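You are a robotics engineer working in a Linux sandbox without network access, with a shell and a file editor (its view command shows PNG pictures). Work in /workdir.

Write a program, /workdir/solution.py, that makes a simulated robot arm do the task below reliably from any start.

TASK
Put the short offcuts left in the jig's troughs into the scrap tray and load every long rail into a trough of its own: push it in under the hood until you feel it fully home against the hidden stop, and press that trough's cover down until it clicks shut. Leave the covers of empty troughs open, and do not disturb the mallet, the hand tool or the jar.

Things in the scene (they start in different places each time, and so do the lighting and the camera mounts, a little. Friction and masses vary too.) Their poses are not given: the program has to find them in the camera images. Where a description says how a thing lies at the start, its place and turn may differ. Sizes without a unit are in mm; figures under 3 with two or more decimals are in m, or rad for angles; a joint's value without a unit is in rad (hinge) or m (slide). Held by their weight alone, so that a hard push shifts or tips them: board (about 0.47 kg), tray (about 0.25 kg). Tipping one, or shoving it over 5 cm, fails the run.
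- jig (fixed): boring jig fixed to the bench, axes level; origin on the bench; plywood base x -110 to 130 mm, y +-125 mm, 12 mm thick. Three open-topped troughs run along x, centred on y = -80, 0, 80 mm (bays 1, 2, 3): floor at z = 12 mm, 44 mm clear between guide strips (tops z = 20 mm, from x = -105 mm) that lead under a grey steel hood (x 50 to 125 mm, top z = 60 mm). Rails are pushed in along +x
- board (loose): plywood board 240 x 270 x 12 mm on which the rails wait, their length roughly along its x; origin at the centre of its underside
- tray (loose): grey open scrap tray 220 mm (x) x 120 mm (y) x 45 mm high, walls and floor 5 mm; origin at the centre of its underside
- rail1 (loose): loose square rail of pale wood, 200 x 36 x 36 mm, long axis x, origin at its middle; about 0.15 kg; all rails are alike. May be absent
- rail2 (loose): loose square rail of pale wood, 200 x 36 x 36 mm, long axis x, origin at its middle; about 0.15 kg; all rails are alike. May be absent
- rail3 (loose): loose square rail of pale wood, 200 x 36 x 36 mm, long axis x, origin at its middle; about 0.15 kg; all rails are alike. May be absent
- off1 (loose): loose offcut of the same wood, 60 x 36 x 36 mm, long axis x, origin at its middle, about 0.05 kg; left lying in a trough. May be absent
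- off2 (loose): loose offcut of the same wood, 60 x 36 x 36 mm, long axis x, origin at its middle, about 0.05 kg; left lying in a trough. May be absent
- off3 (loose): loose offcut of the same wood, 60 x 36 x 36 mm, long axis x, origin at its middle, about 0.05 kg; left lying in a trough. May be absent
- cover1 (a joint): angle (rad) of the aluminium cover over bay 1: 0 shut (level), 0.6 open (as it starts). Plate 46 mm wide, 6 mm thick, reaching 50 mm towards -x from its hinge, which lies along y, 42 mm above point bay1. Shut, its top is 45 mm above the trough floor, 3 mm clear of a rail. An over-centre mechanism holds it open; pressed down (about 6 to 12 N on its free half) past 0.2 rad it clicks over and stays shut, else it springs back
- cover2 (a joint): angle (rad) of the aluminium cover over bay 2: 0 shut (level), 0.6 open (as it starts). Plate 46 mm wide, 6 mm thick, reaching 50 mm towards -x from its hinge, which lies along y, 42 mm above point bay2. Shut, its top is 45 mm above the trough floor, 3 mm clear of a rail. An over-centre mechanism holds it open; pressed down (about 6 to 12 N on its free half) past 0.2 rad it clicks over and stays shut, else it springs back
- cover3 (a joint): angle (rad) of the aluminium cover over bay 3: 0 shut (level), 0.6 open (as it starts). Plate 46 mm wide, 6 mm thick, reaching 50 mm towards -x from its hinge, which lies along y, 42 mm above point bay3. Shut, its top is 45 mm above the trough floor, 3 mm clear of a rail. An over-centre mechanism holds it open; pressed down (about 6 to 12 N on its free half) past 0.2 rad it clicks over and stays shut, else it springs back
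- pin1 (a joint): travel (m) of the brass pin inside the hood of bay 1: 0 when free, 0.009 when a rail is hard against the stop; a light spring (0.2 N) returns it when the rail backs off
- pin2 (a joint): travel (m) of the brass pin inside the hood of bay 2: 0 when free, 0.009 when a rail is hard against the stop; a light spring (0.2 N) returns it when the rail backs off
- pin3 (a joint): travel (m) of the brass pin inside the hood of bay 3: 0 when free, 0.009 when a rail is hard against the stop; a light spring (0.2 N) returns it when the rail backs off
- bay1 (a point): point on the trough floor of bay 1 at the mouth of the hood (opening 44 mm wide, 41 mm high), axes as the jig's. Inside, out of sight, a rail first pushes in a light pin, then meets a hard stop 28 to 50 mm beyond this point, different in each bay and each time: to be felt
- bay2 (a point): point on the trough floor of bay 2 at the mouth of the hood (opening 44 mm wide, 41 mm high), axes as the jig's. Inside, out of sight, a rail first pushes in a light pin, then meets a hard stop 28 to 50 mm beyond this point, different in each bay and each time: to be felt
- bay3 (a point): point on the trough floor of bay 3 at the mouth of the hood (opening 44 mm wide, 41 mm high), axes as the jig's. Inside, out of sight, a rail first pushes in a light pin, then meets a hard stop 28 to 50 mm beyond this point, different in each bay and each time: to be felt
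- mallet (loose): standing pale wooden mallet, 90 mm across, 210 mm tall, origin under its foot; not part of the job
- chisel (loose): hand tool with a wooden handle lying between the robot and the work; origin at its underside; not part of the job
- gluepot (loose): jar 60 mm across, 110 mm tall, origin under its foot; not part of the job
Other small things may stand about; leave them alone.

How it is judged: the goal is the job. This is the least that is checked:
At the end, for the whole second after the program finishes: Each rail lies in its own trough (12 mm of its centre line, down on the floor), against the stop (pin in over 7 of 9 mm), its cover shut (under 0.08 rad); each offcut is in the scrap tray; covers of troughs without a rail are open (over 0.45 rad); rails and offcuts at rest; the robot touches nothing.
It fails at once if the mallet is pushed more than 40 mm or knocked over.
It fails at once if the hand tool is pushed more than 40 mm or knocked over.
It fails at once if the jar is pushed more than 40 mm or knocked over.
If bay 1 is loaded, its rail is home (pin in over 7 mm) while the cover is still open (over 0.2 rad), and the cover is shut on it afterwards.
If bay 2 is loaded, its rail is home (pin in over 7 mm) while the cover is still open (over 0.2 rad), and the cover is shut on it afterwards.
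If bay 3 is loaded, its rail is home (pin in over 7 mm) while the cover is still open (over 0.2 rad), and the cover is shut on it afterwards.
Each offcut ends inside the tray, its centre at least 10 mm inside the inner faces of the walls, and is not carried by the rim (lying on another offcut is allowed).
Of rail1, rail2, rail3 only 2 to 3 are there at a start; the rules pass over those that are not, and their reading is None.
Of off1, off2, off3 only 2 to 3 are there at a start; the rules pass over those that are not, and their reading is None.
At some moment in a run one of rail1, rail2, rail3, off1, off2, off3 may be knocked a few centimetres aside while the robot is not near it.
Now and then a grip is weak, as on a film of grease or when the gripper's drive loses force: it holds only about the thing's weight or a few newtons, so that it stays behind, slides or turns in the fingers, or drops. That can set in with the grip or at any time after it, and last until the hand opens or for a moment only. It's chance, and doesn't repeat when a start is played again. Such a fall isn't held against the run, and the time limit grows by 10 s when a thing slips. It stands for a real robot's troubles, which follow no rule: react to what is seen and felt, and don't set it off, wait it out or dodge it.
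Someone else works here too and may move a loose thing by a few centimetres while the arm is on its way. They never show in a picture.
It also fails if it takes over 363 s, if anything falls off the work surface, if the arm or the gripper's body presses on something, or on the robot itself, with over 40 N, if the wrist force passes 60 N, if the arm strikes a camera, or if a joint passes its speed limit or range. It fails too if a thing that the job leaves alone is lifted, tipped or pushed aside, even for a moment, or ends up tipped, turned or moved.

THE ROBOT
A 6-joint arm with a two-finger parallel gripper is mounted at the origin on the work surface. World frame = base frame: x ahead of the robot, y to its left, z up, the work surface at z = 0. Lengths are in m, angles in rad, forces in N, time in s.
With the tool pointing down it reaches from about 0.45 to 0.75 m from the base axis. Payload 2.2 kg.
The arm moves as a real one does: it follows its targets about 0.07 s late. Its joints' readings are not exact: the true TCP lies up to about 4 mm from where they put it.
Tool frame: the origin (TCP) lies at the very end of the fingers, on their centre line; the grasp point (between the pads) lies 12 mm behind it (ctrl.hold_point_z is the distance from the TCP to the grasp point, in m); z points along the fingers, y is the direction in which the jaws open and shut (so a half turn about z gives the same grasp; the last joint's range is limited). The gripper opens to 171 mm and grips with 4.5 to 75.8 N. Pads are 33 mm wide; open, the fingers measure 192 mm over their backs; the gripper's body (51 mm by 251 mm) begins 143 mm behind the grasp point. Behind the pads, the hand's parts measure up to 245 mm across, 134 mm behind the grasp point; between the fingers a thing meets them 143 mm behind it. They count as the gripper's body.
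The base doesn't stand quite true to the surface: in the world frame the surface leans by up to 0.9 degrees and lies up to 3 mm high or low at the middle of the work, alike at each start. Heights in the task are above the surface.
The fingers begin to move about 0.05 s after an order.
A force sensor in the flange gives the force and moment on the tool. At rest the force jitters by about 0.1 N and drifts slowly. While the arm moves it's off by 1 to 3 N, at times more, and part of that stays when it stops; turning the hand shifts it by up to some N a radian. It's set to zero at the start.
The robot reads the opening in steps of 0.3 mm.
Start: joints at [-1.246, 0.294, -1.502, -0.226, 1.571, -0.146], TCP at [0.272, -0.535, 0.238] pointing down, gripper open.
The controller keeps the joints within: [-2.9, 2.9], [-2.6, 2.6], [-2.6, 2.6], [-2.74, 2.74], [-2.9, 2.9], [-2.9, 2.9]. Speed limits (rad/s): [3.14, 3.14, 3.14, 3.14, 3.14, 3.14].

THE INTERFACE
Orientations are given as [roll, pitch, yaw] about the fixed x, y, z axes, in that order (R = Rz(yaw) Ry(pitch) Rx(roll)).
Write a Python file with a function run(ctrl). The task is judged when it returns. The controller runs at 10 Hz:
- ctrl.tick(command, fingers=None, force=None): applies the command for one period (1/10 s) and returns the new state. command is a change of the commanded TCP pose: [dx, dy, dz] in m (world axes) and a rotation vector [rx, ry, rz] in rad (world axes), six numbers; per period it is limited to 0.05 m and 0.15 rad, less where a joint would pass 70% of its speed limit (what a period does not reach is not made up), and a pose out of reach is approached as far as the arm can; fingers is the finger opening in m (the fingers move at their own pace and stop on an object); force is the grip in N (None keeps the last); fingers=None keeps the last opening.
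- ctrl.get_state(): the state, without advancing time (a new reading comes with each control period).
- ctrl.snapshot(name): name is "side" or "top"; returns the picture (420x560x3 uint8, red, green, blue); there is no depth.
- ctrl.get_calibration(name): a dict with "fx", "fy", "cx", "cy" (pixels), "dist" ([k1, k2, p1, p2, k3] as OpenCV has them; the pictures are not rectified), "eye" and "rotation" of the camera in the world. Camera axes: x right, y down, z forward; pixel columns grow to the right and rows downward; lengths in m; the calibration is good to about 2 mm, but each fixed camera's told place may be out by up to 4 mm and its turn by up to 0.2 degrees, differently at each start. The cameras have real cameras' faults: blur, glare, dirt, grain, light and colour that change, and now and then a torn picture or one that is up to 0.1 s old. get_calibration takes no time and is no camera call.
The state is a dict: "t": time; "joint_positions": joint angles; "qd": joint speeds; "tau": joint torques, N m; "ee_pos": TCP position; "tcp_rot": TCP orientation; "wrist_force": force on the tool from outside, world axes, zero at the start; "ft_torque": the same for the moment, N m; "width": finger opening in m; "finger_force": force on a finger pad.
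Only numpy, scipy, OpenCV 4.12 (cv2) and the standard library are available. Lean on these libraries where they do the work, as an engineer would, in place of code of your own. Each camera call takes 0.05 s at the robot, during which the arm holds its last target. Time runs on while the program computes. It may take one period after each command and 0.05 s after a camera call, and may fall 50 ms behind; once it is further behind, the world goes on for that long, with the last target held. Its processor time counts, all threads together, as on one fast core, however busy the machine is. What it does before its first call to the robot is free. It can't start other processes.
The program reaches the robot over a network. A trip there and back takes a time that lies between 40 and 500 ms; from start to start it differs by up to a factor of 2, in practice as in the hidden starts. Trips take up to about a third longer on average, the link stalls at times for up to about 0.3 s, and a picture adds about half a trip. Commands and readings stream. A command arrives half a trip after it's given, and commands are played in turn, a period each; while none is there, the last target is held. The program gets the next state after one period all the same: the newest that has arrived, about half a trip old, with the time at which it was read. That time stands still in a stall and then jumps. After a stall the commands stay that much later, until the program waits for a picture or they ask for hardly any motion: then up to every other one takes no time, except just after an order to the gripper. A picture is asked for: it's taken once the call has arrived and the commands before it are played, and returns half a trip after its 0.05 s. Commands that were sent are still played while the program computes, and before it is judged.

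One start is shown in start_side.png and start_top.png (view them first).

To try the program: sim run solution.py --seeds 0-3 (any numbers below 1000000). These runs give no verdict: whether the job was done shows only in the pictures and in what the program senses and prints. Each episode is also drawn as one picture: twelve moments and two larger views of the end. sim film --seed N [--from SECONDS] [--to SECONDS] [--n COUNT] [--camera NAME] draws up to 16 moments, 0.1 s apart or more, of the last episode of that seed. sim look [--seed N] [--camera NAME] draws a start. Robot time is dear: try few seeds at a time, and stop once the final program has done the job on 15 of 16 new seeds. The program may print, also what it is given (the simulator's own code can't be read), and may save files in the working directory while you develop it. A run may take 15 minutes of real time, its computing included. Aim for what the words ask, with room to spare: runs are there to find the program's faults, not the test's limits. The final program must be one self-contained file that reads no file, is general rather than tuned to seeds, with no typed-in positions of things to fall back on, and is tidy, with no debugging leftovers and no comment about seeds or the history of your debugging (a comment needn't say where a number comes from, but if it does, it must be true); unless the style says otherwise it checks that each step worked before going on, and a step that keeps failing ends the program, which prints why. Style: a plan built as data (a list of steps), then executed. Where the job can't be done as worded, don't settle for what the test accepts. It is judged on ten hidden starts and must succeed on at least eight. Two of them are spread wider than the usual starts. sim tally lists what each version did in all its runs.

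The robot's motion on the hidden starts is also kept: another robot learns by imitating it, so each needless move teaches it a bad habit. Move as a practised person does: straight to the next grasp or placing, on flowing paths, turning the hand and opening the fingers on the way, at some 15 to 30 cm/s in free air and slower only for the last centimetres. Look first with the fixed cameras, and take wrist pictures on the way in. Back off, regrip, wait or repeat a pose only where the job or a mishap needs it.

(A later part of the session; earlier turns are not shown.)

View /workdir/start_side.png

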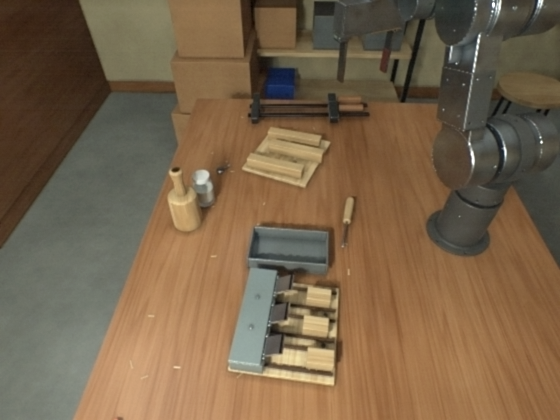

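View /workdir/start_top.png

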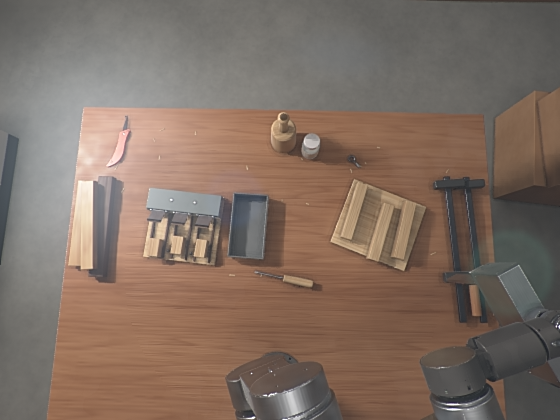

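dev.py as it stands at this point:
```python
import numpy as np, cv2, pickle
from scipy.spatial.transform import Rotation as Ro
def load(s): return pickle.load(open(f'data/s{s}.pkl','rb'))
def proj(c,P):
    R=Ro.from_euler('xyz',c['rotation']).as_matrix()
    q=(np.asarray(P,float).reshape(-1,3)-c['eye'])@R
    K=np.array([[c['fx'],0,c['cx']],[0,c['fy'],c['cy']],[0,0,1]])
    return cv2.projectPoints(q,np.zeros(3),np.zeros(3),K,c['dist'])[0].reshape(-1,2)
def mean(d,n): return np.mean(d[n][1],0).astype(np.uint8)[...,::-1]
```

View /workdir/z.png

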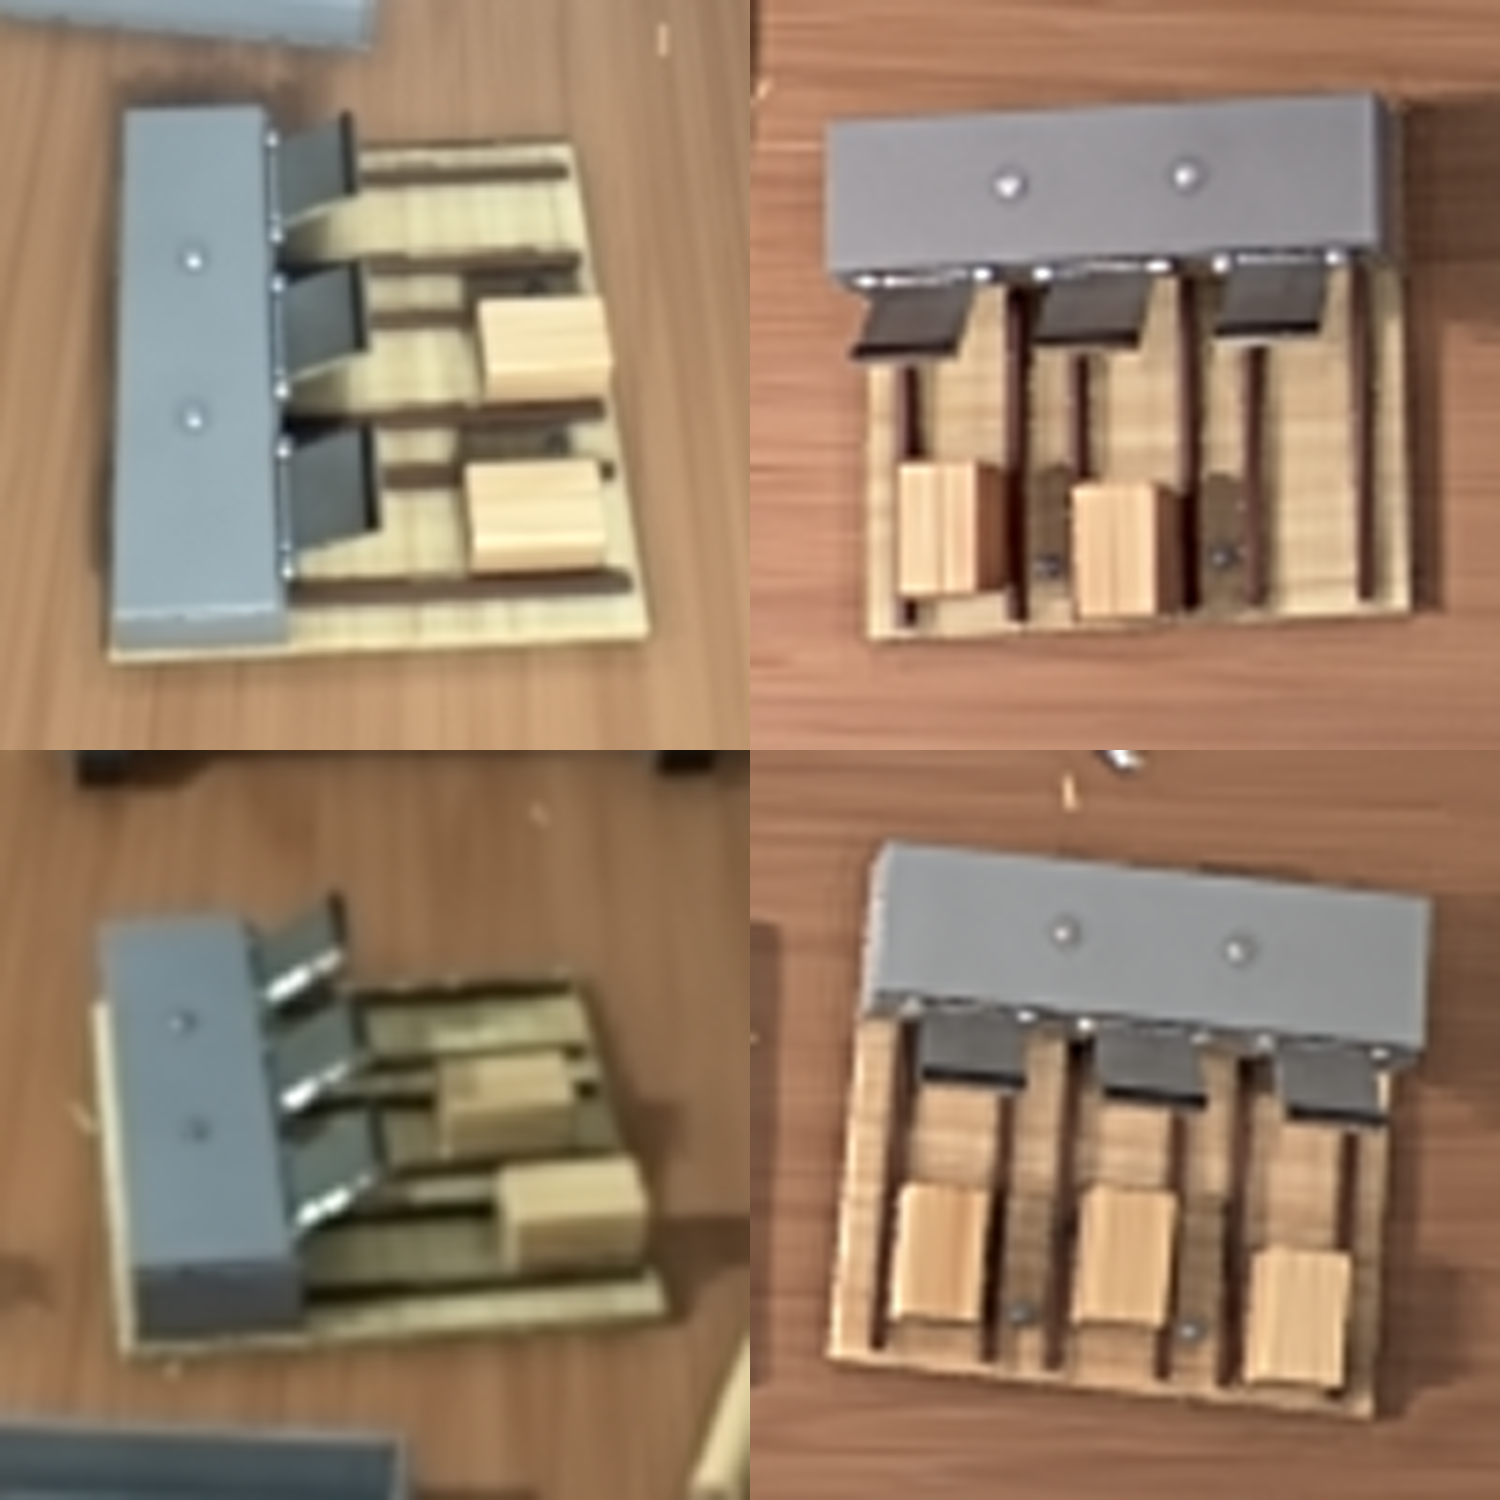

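```bash
cd /workdir; python3 - <<'E'
from dev import *
for s in range(20):
    d=load(s); o=''
    for n in d:
        I=[i.astype(np.float32) for i in d[n][1]]
        o+=f' {n} '+str([round(float(i.mean())) for i in I])+str([round(float((a-b).std()),1) for a,b in zip(I,I[1:])])+str([round(float(np.abs(cv2.GaussianBlur(a-b,(0,0),1.5)).max())) for a,b in zip(I,I[1:])])
    print(s,o)
def crop(s,n,x,y,w=130):
    return cv2.resize(load(s)[n][1][0][y-w//2:y+w//2,x-w//2:x+w//2,::-1],(500,500),interpolation=cv2.INTER_CUBIC)
cv2.imwrite('z.png',np.vstack([np.hstack([crop(9,'top',203,203),crop(11,'top',325,222),crop(17,'top',381,251)]),np.hstack([crop(9,'side',257,308),crop(11,'side',278,188),crop(17,'side',321,158)]),np.hstack([crop(7,'side',278,335,150),crop(7,'top',188,218),crop(7,'side',370,60,120)])]))
E
```

View /workdir/z.png

```text
0  top [135, 137, 137, 137][0.8, 0.7, 0.6][8, 16, 2] side [111, 130, 111, 119][5.0, 5.0, 2.2][31, 31, 13]
1  top [162, 149, 149, 149][3.3, 1.0, 0.8][25, 21, 5] side [111, 111, 94, 91][5.0, 6.9, 4.5][12, 40, 19]
2  top [123, 99, 119, 106][10.8, 10.3, 8.8][50, 45, 30] side [108, 132, 108, 108][5.9, 5.9, 0.9][38, 38, 2]
3  top [129, 129, 129, 129][2.5, 2.5, 2.6][6, 7, 5] side [85, 85, 85, 85][1.1, 1.1, 1.1][4, 3, 4]
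4  top [118, 159, 116][13.7, 12.2][73, 66] side [75, 76, 75][3.5, 4.8][11, 13]
5  top [171, 197, 143][7.6, 12.9][35, 67] side [156, 157, 157][1.9, 1.8][7, 7]
6  top [150, 130, 116][12.9, 11.5][47, 37] side [123, 116, 125][13.4, 10.7][38, 35]
7  top [128, 132, 112][1.3, 5.8][7, 34] side [141, 141, 142][4.8, 1.9][10, 5]
8  top [114, 91, 110][10.6, 10.4][59, 55] side [113, 108, 113][1.6, 1.6][8, 8]
9  top [191, 191, 226][14.3, 21.2][34, 75] side [103, 103, 114][0.8, 3.4][4, 23]
10  top [141, 121, 141][5.8, 5.8][42, 41] side [88, 81, 85][9.5, 4.1][37, 19]
11  top [233, 201, 197][32.2, 31.8][91, 65] side [127, 124, 125][12.7, 37.3][31, 74]
12  top [135, 154, 105][5.8, 13.3][29, 69] side [92, 98, 93][5.9, 5.8][24, 23]
13  top [119, 84, 144][11.4, 15.8][63, 93] side [74, 74, 74][0.8, 0.8][2, 4]
14  top [141, 107, 137][23.8, 20.0][91, 81] side [149, 154, 147][2.9, 3.2][15, 17]
15  top [130, 130, 130][1.8, 1.8][9, 5] side [98, 94, 95][3.6, 1.4][15, 4]
16  top [144, 105, 136][12.5, 10.8][62, 51] side [123, 115, 114][2.8, 1.3][16, 8]
17  top [137, 137, 137][2.4, 2.4][5, 6] side [124, 108, 92][6.1, 5.6][33, 32]
18  top [181, 181, 181][2.1, 2.0][9, 5] side [151, 151, 151][1.3, 1.3][3, 3]
19  top [82, 117, 95][10.1, 6.2][63, 39] side [102, 102, 102][0.8, 0.8][4, 2]
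```

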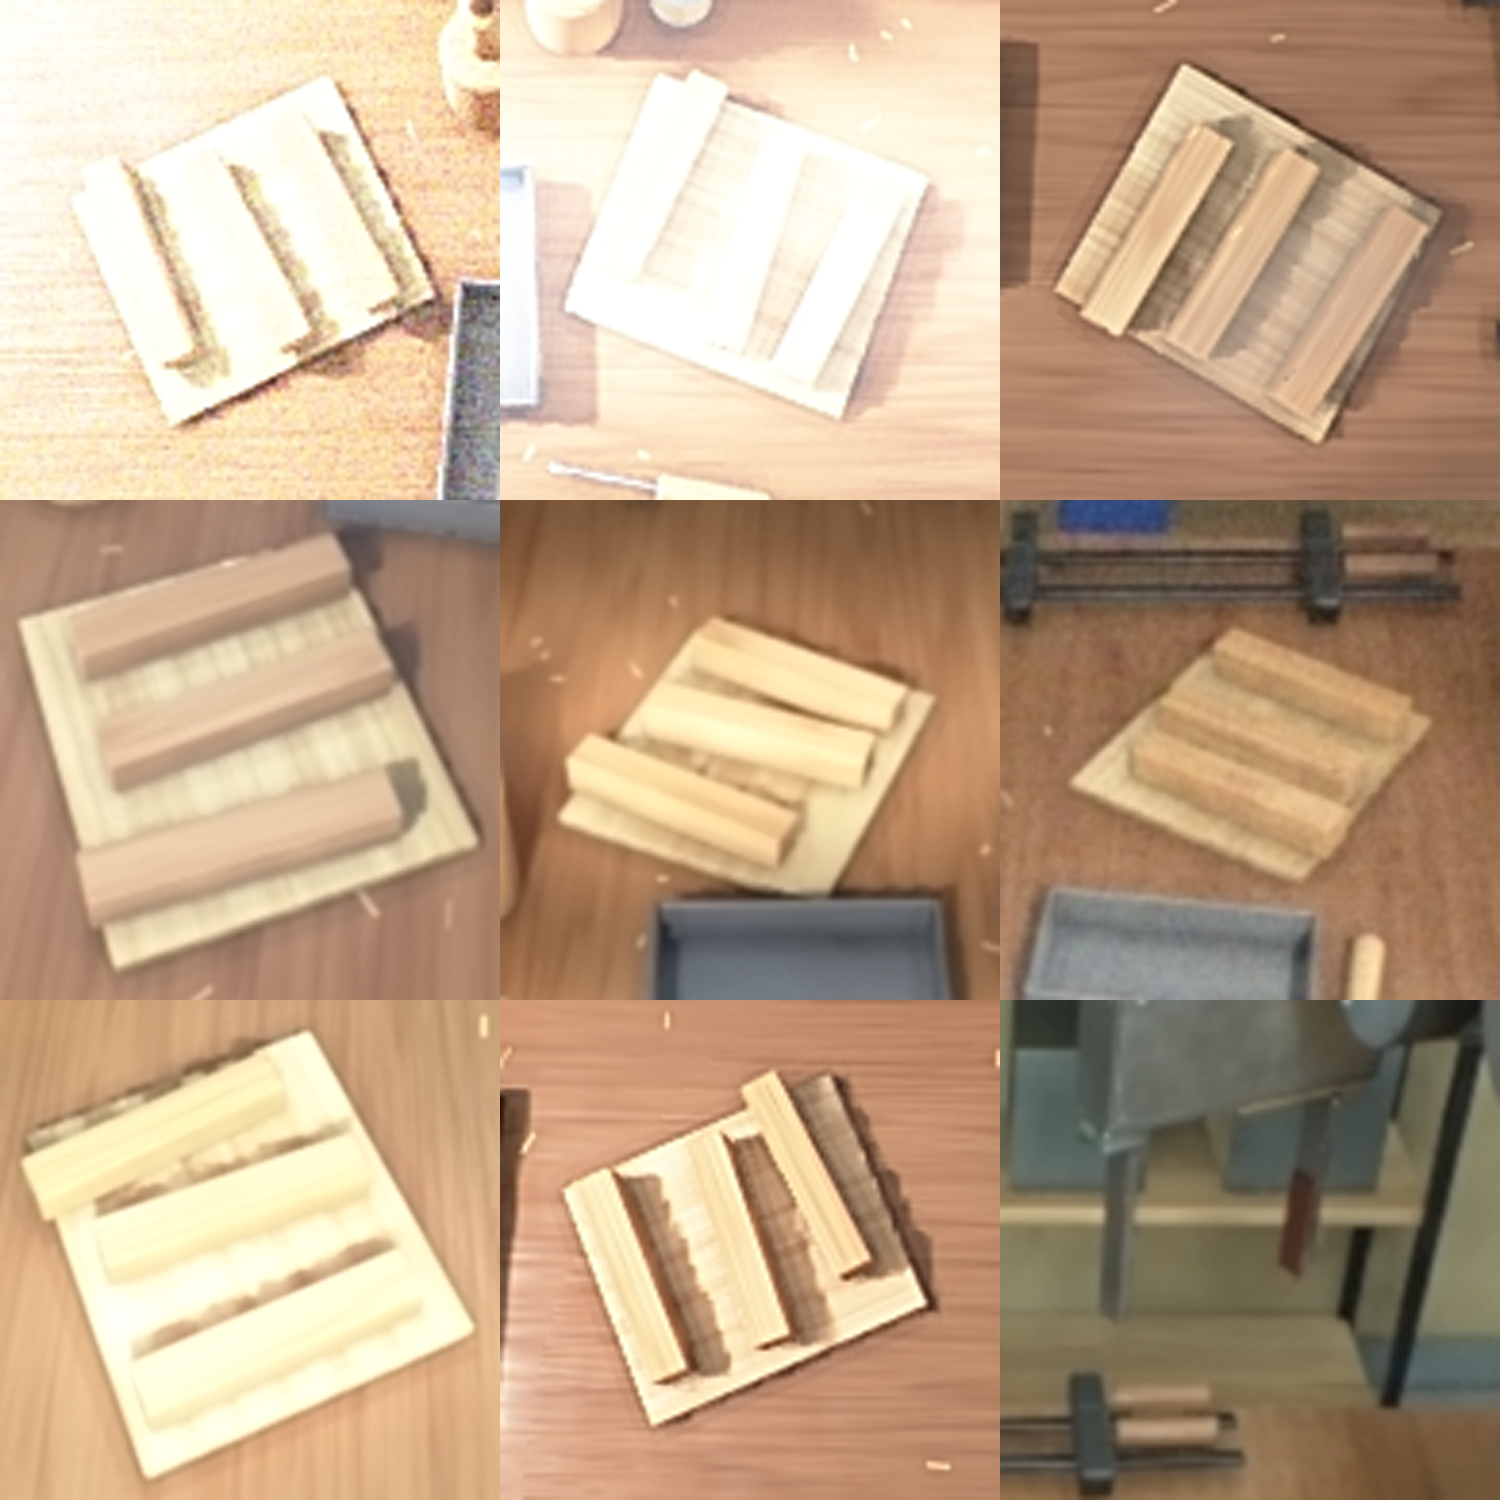

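```bash
cd /workdir; cat > vis.py <<'E'
import itertools
import cv2
import numpy as np
from scipy.spatial.transform import Rotation
cv2.setNumThreads(1)
MM=1e-3
def frames(poses):
    """4x4 frames of poses (x, y, z, yaw, pitch, roll)."""
    poses=np.asarray(poses,float)
    T=np.zeros(poses.shape[:-1]+(4,4))
    T[...,:3,:3]=Rotation.from_euler('ZYX',poses[...,3:]).as_matrix()
    T[...,:3,3]=poses[...,:3]; T[...,3,3]=1
    return T
def apply(T,p): return np.asarray(p,float)@T[:3,:3].T+T[:3,3]
def box(x,y,z):
    lim=np.array([x,y,z])*MM
    return frames([*lim.mean(1),0,0,0]),np.abs(np.diff(lim)[:,0])/2
def placed(boxes,pose):
    T=frames(pose); return [(T@B,h) for B,h in boxes]
def hidden(points,eye,boxes):
    out=np.zeros(len(points),bool)
    for T,half in boxes:
        p=(points-T[:3,3])@T[:3,:3]; d=(eye-points)@T[:3,:3]+1e-12
        h=half-0.3*MM
        a,b=(-h-p)/d,(h-p)/d
        out|=np.maximum(np.minimum(a,b).max(1),0)<np.maximum(a,b).min(1)
    return out
class Shape:
    def __init__(s,boxes,step,plain=False,drawn=None):
        s.boxes=boxes; P=[];D=[];W=[]
        for T,half in (drawn or boxes):
            for ax in range(3):
                n=int(round(2*half[ax]/step))
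                if half[ax]<10*MM: continue
                o=[k for k in range(3) if k!=ax]
                lines=[(a,b,1) for a in(-1,1) for b in(-1,1)]
                if plain and ax==0: lines+=[(a*u+b*v*.3,a*v+b*u*.3,0) for a in(-1,1) for b in(-1,1) for u,v in((0,1),(1,0))]
                for a,b,w in lines:
                    p=np.zeros((n,3)); p[:,ax]=(np.arange(n)+.5)/n*2-1; p[:,o]=a,b
                    P.append(apply(T,p*half)); D.append(np.tile(T[:3,ax]*2*half[ax]/n,(n,1))); W+= [w]*n
        s.points=np.vstack(P); s.along=np.vstack(D); s.edge=np.array(W,bool)
def cover(y,ang):
    return frames([.050,y,.054,0,ang,0])@frames([-.025,0,0,0,0,0]),np.array([.025,.023,.003])
BAYS=(-80,0,80)
HW=115;SW=8
def jig(HW=115,SW=8):
  return Shape([box((-110,130),(-125,125),(0,12)),box((50,125),(-HW,HW),(12,60))]+[box((-105,50),(y+s*22,y+s*(22+SW)),(12,20)) for y in BAYS for s in(-1,1)]+[cover(y*MM,.6) for y in BAYS],.012)
JIG=jig()
TRAY=Shape([box((-110,110),(-60,60),(0,5))]+[box((-110,110),(s*55,s*60),(0,45)) for s in(-1,1)]+[box((s*105,s*110),(-60,60),(0,45)) for s in(-1,1)],.012,drawn=[box((-110,110),(-60,60),(0,45)),box((-105,105),(-55,55),(5,45))])
BOARD=Shape([box((-120,120),(-135,135),(0,12))],.012)
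RAIL=Shape([box((-100,100),(-18,18),(-18,18))],.009,True)
OFFCUT=Shape([box((-30,30),(-18,18),(-18,18))],.007,True)
class Camera:
    def __init__(s,c,bench=np.eye(4)):
        s.K=np.array([[c['fx'],0,c['cx']],[0,c['fy'],c['cy']],[0,0,1]])
        s.maps=cv2.initUndistortRectifyMap(s.K,np.asarray(c['dist']),None,s.K,(560,420),cv2.CV_32FC1)
        s.set(np.linalg.inv(bench)@frames([*c['eye'],*c['rotation'][::-1]]))
    def set(s,T):
        s.T=T; s.eye=T[:3,3]; s.P=s.K@np.linalg.inv(T)[:3]
    def project(s,p):
        q=p@s.P[:,:3].T+s.P[:,3]; return q[...,:2]/q[...,2:]
    def see(s,pics,k=.02,cw=3,sg=.7):
        im=cv2.remap(np.mean(pics,0,dtype=np.float32),*s.maps,cv2.INTER_CUBIC,borderMode=cv2.BORDER_REPLICATE)
        s.image=im
        lg=cv2.log(cv2.GaussianBlur(np.maximum(im,0),(0,0),sg)+15)
        f=cv2.transform(lg,np.array([[.33,.33,.33],[cw,-cw,0],[cw/4,cw/4,-cw/2]],np.float32))
        s.f=f
        gx=cv2.Sobel(f,-1,1,0,scale=1/8); gy=cv2.Sobel(f,-1,0,1,scale=1/8)
        one=np.ones((1,3),np.float32)
        xx,yy,xy=[cv2.transform(a*b,one) for a,b in((gx,gx),(gy,gy),(gx,gy))]
        tr=xx+yy+1e-9; m=np.sqrt(tr)
        k=k+2*np.median(m[120:320:3,130:430:3])
        sat=np.log1p(tr/k**2)*.5; sat=sat/(1+sat/2)
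        fld=cv2.merge([(xx-yy)/tr*sat,2*xy/tr*sat,sat])
        wide=cv2.GaussianBlur(fld,(0,0),4)*np.float32([.7,.7,0])
        s.fine=fld-wide; s.coarse=cv2.GaussianBlur(fld,(0,0),1.2)-wide
class Matcher:
    def __init__(s,cams,shape,pose,others=(),stride=1):
        T=frames(pose); s.parts=[]; s.total=0;s.seen=0
        pts=apply(T,shape.points)
        for c in cams:
            d=c.project(pts+shape.along@T[:3,:3].T)-c.project(pts); L=np.hypot(*d.T)+1e-9
            own=~hidden(pts,c.eye,placed(shape.boxes,pose))
            idx=np.flatnonzero(own&~hidden(pts,c.eye,others))[::stride]
            s.total+=L[own&shape.edge].sum(); s.seen+=L[idx][shape.edge[idx]].sum()*stride
            if len(idx): s.parts.append((c,shape.points[idx],shape.along[idx],shape.edge[idx],stride))
        s.norm=max(s.seen,.5*s.total)
    def __call__(s,poses,coarse=False):
        T=frames(poses); out=np.zeros(len(T))
        for c,p,a,e,stride in s.parts:
            M=(c.P@T).astype(np.float32).transpose(1,0,2)
            q=M@np.c_[p,np.ones(len(p))].T.astype(np.float32); dq=M[...,:3]@a.T.astype(np.float32)
            u,v=q[0]/q[2],q[1]/q[2]
            du,dv=(dq[0]-u*dq[2])/q[2],(dq[1]-v*dq[2])/q[2]
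            L=np.sqrt(du*du+dv*dv)+1e-6
            f=cv2.remap(c.coarse if coarse else c.fine,u,v,cv2.INTER_LINEAR)
            out+=(((f[...,0]*(dv*dv-du*du)-f[...,1]*2*du*dv)/L)@e.astype(np.float32)-.5*(f[...,2]*L)@(~e).astype(np.float32))*stride
        return out/s.norm
def refine(cams,shape,pose,steps,others=(),rounds=7):
    m=Matcher(cams,shape,pose,others); steps=np.array(steps,float)
    moves=np.array(list(itertools.product(*[(0,-1,1) if s else (0,) for s in steps])))
    pose=np.array(pose,float); size=1.
    for _ in range(30):
        sc=m(pose+moves*steps*size); b=sc.argmax(); pose=pose+moves[b]*steps*size
        if b==0:
            size/=2
            if size<.1: break
    return sc[b],pose
def search(cams,shape,centre,span,yaws,step,others=(),keep=6,stride=2,allowed=None):
    gx,gy=np.meshgrid(*[np.arange(-s,s+1e-9,step) for s in span]); P=[];S=[]
    for yaw in yaws:
        pose=np.array(centre,float); pose[3]+=yaw
        poses=np.tile(pose,(gx.size,1)); poses[:,0]+=gx.ravel(); poses[:,1]+=gy.ravel()
        if allowed: poses=poses[allowed(poses)]
        P.append(poses); S.append(Matcher(cams,shape,pose,(),stride)(poses,True))
    P=np.vstack(P);S=np.concatenate(S); out=[]
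    r=np.abs(shape.points).max()
    for _ in range(keep):
        p=P[S.argmax()]
        S[np.linalg.norm((P-p)*[.4,1,1,r,0,0],axis=1)<2*step]=-9
        out.append(refine(cams,shape,p,[.003,.003,0,.003/r,0,0],others))
    return sorted(out,key=lambda c:-c[0])
def draw(c,items,scale=3):
    im=cv2.resize(np.clip(c.image,0,255).astype(np.uint8)[...,::-1],None,fx=scale,fy=scale,interpolation=cv2.INTER_CUBIC)
    for sh,pose in items:
        p=apply(frames(pose),sh.points[sh.edge]); p=p[~hidden(p,c.eye,placed(sh.boxes,pose))]
        for u in (c.project(p)+.5)*scale-.5: cv2.circle(im,tuple(np.round(u).astype(int)),1,(255,0,0),-1)
    return im
E
cat > t1.py <<'E'
import os; os.environ['OPENBLAS_NUM_THREADS']='1'
from dev import *; from vis import *; import time
np.set_printoptions(precision=3,suppress=True,linewidth=200)
res={}
for s in range(20):
    d=load(s); t=time.time(); cams=[]
    for n in('top','side'):
        c=Camera(d[n][0]); c.see(d[n][1][:1]); cams.append(c)
    t1=time.time()-t
    def glob(sh,yaws,stride,allowed=None):
        return sorted(sum([search(cams,sh,[.6,y,0,0,0,0],(.18,.17),yaws,.01,keep=2,stride=stride,allowed=allowed) for y in(-.34,0,.34)],[]),key=lambda c:-c[0])
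    def rep(c): 
        o=[x for x in c if np.linalg.norm(x[1][:2]-c[0][1][:2])>.01]
        return '%.2f/%.2f %s'%(c[0][0],o[0][0],c[0][1][[0,1,3]])
    J=glob(JIG,np.arange(-.42,.43,.06),8); T=glob(TRAY,np.arange(-.42,.43,.07),3)
    T=[b for b in T if np.linalg.norm(b[1][:2]-J[0][1][:2])>.16]
    B=glob(BOARD,np.arange(-.78,.79,.06),3); B=[b for b in B if np.linalg.norm(b[1][:2]-J[0][1][:2])>.24 and np.linalg.norm(b[1][:2]-T[0][1][:2])>.16]
    t2=time.time()-t
    b=B[0][1].copy(); b[2]=.03
    R=search(cams,RAIL,b,(.09,.15),np.arange(-.6,.61,.06),.006,keep=14)
    ch=[]
    for sc,p in R:
        if all(abs(apply(np.linalg.inv(frames(q)),p[:3])[1])>.034 for _,q in ch): ch.append((sc,p))
    print(s,'J',rep(J),'T',rep(T),'B',rep(B),'R',np.array([c[0] for c in ch]),'%.2f %.2f %.2f'%(t1,t2,time.time()-t))
    res[s]=(J[0][1],T[0][1],B[0][1],ch)
pickle.dump(res,open('res.pkl','wb'))
E
python3 t1.py
```

```text
0 J 0.28/0.16 [ 0.567  0.274 -0.137] T 0.37/0.14 [ 0.685 -0.003  0.07 ] B 0.50/0.25 [ 0.472 -0.205  0.439] R [0.11  0.09  0.057 0.052 0.042 0.033] 0.07 0.85 1.00
1 J 0.39/0.25 [ 0.504 -0.228  0.134] T 0.39/0.21 [ 0.602  0.049 -0.031] B 0.53/0.24 [0.61  0.341 0.401] R [0.184 0.15  0.15  0.076 0.048 0.038] 0.03 0.76 0.92
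Traceback (most recent call last):
  File "/workdir/t1.py", line 24, in <module>
    print(s,'J',rep(J),'T',rep(T),'B',rep(B),'R',np.array([c[0] for c in ch]),'%.2f %.2f %.2f'%(t1,t2,time.time()-t))
                                      ~~~^^^
  File "/workdir/t1.py", line 14, in rep
    return '%.2f/%.2f %s'%(c[0][0],o[0][0],c[0][1][[0,1,3]])
                                   ~^^^
IndexError: list index out of range
```

```bash
cd /workdir; sed -i 's/>.01\]$/>.01]+[(0,0)]/' t1.py; python3 t1.py; cat > t2.py <<'E'
from dev import *; from vis import *
res=pickle.load(open('res.pkl','rb')); rows=[]
for s in (0,1,8):
    d=load(s); J,T,B,R=res[s]; row=[]
    for n in('top','side'):
        c=Camera(d[n][0]); c.see(d[n][1][:1]); im=draw(c,[(JIG,J),(TRAY,T),(BOARD,B)]+[(RAIL,p) for _,p in R[:3]])
        row.append(im[390:900,420:1200] if n=='top' else np.rot90(im[390:1250,560:1070],-1))
    rows.append(np.hstack(row))
cv2.imwrite('z.png',np.vstack(rows))
E
python3 t2.py
```

View /workdir/z.png

```text
0 J 0.28/0.16 [ 0.567  0.274 -0.137] T 0.37/0.14 [ 0.685 -0.003  0.07 ] B 0.50/0.25 [ 0.472 -0.205  0.439] R [0.11  0.09  0.057 0.052 0.042 0.033] 0.05 0.78 0.95
1 J 0.39/0.25 [ 0.504 -0.228  0.134] T 0.39/0.21 [ 0.602  0.049 -0.031] B 0.53/0.24 [0.61  0.341 0.401] R [0.184 0.15  0.15  0.076 0.048 0.038] 0.04 0.80 0.96
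2 J 0.30/0.20 [ 0.508  0.296 -0.123] T 0.36/0.15 [ 0.513  0.032 -0.014] B 0.51/0.00 [ 0.55  -0.215 -0.174] R [0.131 0.116 0.064] 0.03 0.85 1.01
3 J 0.35/0.23 [ 0.534 -0.146  0.025] T 0.42/0.19 [ 0.516  0.081 -0.017] B 0.49/0.28 [0.48  0.354 0.158] R [0.153 0.107 0.1   0.083] 0.03 0.83 1.00
4 J 0.28/0.18 [ 0.492  0.273 -0.129] T 0.40/0.22 [ 0.518 -0.031 -0.017] B 0.49/0.27 [ 0.432 -0.288 -0.455] R [0.123 0.103 0.103 0.087 0.071] 0.03 0.70 0.85
5 J 0.35/0.21 [ 0.459 -0.281 -0.06 ] T 0.36/0.18 [ 0.682 -0.039 -0.014] B 0.55/0.25 [0.605 0.255 0.123] R [0.132 0.083 0.078] 0.03 0.70 0.86
6 J 0.23/0.17 [ 0.544  0.235 -0.04 ] T 0.31/0.16 [ 0.539 -0.03  -0.102] B 0.31/0.19 [ 0.501 -0.307 -0.338] R [0.152 0.111 0.104] 0.03 0.74 0.91
7 J 0.33/0.22 [ 0.541 -0.27  -0.074] T 0.42/0.19 [ 0.534  0.007 -0.05 ] B 0.51/0.26 [0.534 0.352 0.448] R [0.189 0.142 0.109 0.055] 0.03 0.73 0.88
8 J 0.36/0.24 [0.497 0.369 0.088] T 0.39/0.20 [ 0.611  0.105 -0.063] B 0.48/0.28 [ 0.516 -0.166  0.134] R [0.158 0.15  0.138 0.117 0.102] 0.03 0.67 0.81
9 J 0.28/0.20 [ 0.515 -0.242  0.085] T 0.28/0.14 [ 0.456  0.032 -0.097] B 0.34/0.24 [0.612 0.281 0.439] R [0.121 0.107 0.107 0.065] 0.03 0.68 0.83
10 J 0.24/0.16 [ 0.501  0.289 -0.103] T 0.38/0.20 [0.618 0.049 0.017] B 0.50/0.32 [ 0.5   -0.321  0.025] R [0.08  0.078 0.065 0.054] 0.03 0.74 0.89
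11 J 0.17/0.10 [ 0.481  0.354 -0.148] T 0.33/0.18 [0.491 0.11  0.024] B 0.35/0.17 [ 0.532 -0.143 -0.385] R [0.172 0.125 0.086] 0.03 0.77 0.95
12 J 0.31/0.20 [ 0.425 -0.331 -0.089] T 0.40/0.23 [ 0.468  0.038 -0.077] B 0.56/0.28 [0.506 0.359 0.147] R [0.161 0.16  0.15  0.05  0.041 0.019] 0.03 0.77 0.93
13 J 0.25/0.18 [ 0.426 -0.278 -0.069] T 0.29/0.13 [ 0.466 -0.035 -0.08 ] B 0.47/0.22 [ 0.576  0.253 -0.406] R [0.159 0.1   0.072 0.06  0.055 0.045] 0.03 0.76 0.94
14 J 0.29/0.10 [ 0.449 -0.347  0.113] T 0.34/0.18 [ 0.652 -0.113  0.031] B 0.42/0.23 [ 0.633  0.165 -0.393] R [0.161 0.125 0.112 0.098 0.097 0.057 0.052] 0.03 0.78 0.95
15 J 0.33/0.23 [ 0.527  0.216 -0.129] T 0.34/0.17 [ 0.534 -0.044  0.014] B 0.43/0.28 [ 0.523 -0.322 -0.414] R [0.174 0.132 0.098 0.088] 0.03 0.73 0.88
16 J 0.29/0.19 [ 0.444 -0.383 -0.046] T 0.33/0.15 [ 0.602 -0.111 -0.077] B 0.45/0.23 [0.501 0.305 0.208] R [0.217 0.16  0.06  0.059 0.052 0.027] 0.03 0.75 0.91
17 J 0.28/0.18 [ 0.575  0.207 -0.045] T 0.32/0.16 [ 0.489 -0.031 -0.08 ] B 0.35/0.14 [ 0.42  -0.331 -0.516] R [0.17  0.121 0.12  0.116 0.084 0.079] 0.03 0.79 0.95
18 J 0.32/0.22 [ 0.476 -0.247 -0.115] T 0.37/0.13 [0.54  0.037 0.09 ] B 0.48/0.29 [0.515 0.302 0.292] R [0.142 0.127 0.088 0.078 0.065] 0.03 0.71 0.85
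19 J 0.36/0.23 [ 0.529 -0.238 -0.138] T 0.38/0.18 [ 0.593 -0.003 -0.014] B 0.52/0.28 [0.507 0.238 0.327] R [0.185 0.127 0.092 0.038 0.032 0.031] 0.03 0.77 0.93
```

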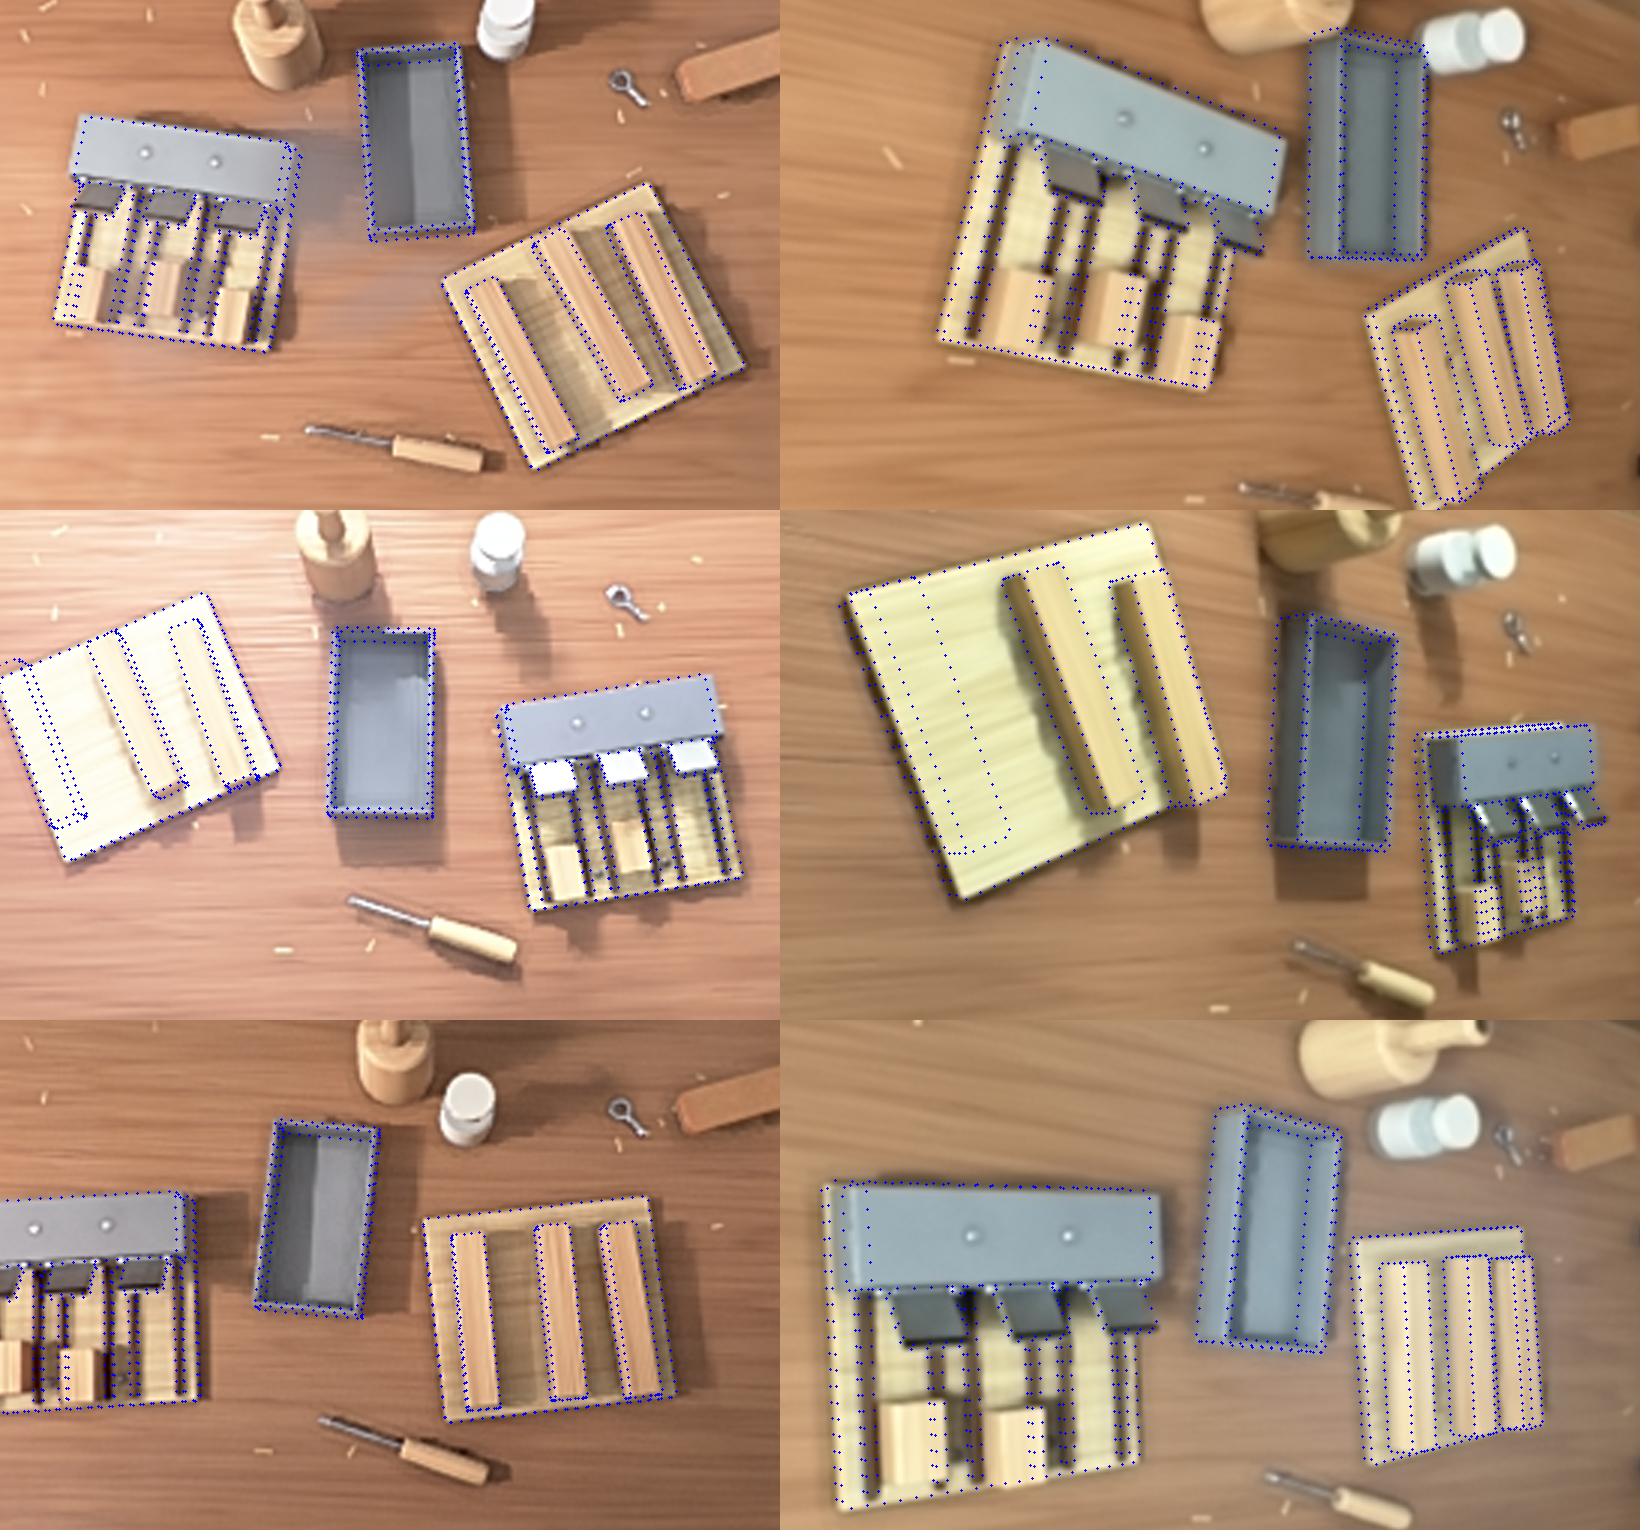

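```bash
cd /workdir; cat > t3.py <<'E'
import os; os.environ['OPENBLAS_NUM_THREADS']='1'
from dev import *; from vis import *; import time
np.set_printoptions(precision=1,suppress=True,linewidth=200)
res=pickle.load(open('res.pkl','rb')); C={}
for s in range(20):
    d=load(s); C[s]=[]
    for n in('top','side'):
        c=Camera(d[n][0]); c.see(d[n][1]); C[s].append(c)
st=[.003,.003,0,.02,0,0]
for HW,SW in[(115,8),(120,8),(122,8),(125,8),(125,4),(125,5),(125,6),(125,7),(125,10)]:
    J=jig(HW,SW); print(HW,SW,[round(np.mean([refine([C[s][k]],J,res[s][0],st)[0] for s in C]),3) for k in(0,1)])
J=jig(125,6); X=[]
for s in C:
    o=[]
    for sh,p in zip((J,TRAY,BOARD),res[s]):
        a,b=[refine([c],sh,p,st)[1] for c in C[s]]; z=refine(C[s],sh,p,[.003,.003,.003,.02,0,0])[1]
        o.append(np.r_[(a-b)[[0,1,3]],z[2]]*1e3); X.append(z[:3])
    print(s,*o)
X=np.array(X); A=np.c_[X[:,:2]-[.55,0],np.ones(len(X))]; w=np.linalg.lstsq(A,X[:,2])[0]; print(w*1e3,(A@w-X[:,2]).std())
# hue picture
rows=[]
for s in range(20):
    row=[]
    for c in C[s]:
        u=c.project(res[s][2][:3]+[0,0,.02]).astype(int); im=cv2.GaussianBlur(c.image,(0,0),.8)[u[1]-60:u[1]+60,u[0]-60:u[0]+60]
        h=(im[...,0]-im[...,1])/(im[...,0]-im[...,2]+5).clip(5); h=h-np.median(h[40:80,35:85])
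        row.append(cv2.resize(np.clip(128+h*600,0,255).astype(np.uint8),None,fx=1.8,fy=1.8))
    rows.append(np.hstack(row))
cv2.imwrite('z.png',np.vstack([np.hstack(rows[i:i+4]) for i in range(0,20,4)]))
E
python3 t3.py
```

View /workdir/z.png

```text
115 8 [np.float64(0.401), np.float64(0.277)]
120 8 [np.float64(0.418), np.float64(0.287)]
122 8 [np.float64(0.427), np.float64(0.284)]
125 8 [np.float64(0.433), np.float64(0.285)]
125 4 [np.float64(0.403), np.float64(0.287)]
125 5 [np.float64(0.408), np.float64(0.29)]
125 6 [np.float64(0.42), np.float64(0.291)]
125 7 [np.float64(0.43), np.float64(0.292)]
125 10 [np.float64(0.413), np.float64(0.275)]
0 [ 6.  -3.4 -2.5 -3. ] [ 6.4 -2.3  5.  -2.3] [ 5.3 -5.3 -5.   1.5]
1 [-1.5  4.1  0.   2.3] [-3.7  2.3 10.   2.3] [-3.   6.8  7.5  4.9]
2 [-2.3 -7.5  5.  -9.8] [-1.1 -6.8 12.5 -5.6] [-2.3 -6.8 -5.  -3.8]
3 [ 1.9  0.  10.   0. ] [ 1.9 -1.1 12.5 -0.8] [ 1.1 -4.5  7.5 -6. ]
4 [-2.6 -6.4  5.  -9. ] [-5.2 -3.8  0.  -4.1] [-5.3 -5.3 -7.5 -4.1]
5 [ -6.4  -5.2 -32.5  -2.3] [  0.4  -7.5 -30.   -4.5] [-0.8 -1.1  2.5 -0.8]
6 [-3.  -7.1  7.5 -9.4] [ -4.1  -4.5 -22.5  -1.1] [-0.4 -5.6  5.  -5.2]
7 [-3.4 -2.3  7.5 -1.9] [-4.1 -3.  12.5 -3.4] [-1.9 -4.5  7.5 -6. ]
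8 [ 2.6 -0.4 -7.5 -0.4] [2.3 4.1 2.5 6. ] [2.2 0.  2.5 1.5]
9 [  0.8 -11.2   5.  -10.5] [ 1.1 -8.6 12.5 -9. ] [ 4.5 -6.4  2.5 -7.5]
10 [  0.7  -9.8   0.  -11.2] [ 0.4 -7.5  0.  -7.5] [ 0.7 -1.5  2.5  0. ]
11 [-8.3 -1.9 17.5 -0.8] [-6.7  2.3  2.5  3. ] [-9.4 -1.5  0.   5.2]
12 [ -6.4  -0.4 -12.5  -0.8] [-5.2 -3.4 10.  -2.3] [-0.4 -1.5 -7.5 -1.1]
13 [ 4.5  0.4  2.5 -0.4] [  3.4  -4.9 -10.   -1.5] [4.5 1.1 2.5 1.1]
14 [ -5.3   1.1 -15.    0.4] [-3.8 -3.  -5.   4.9] [-4.5  1.5  5.   0.8]
15 [ 1.9 -4.9  7.5 -6.4] [ 0.7 -8.3  2.5 -7.5] [ 1.9 -2.3 10.  -3.4]
16 [-6.4 -0.4  5.  -1.1] [-6.4 -2.6  2.5 -2.3] [-4.9  0.4  0.  -0.4]
17 [-4.5  2.3 -5.   3.4] [-4.9  7.5  7.5  7.9] [-4.9  6.4 12.5  5.6]
18 [-0.4 -7.9 -7.5 -7.1] [ 1.5 -7.1 10.  -3.8] [ 0.  -5.3 -2.5 -6.8]
19 [-1.1  5.6 17.5  5.6] [-3.7  1.5 22.5  0.8] [-2.2  2.6  7.5  1.9]
[10.9 -4.6 -1.6] 0.004380210295330925
```

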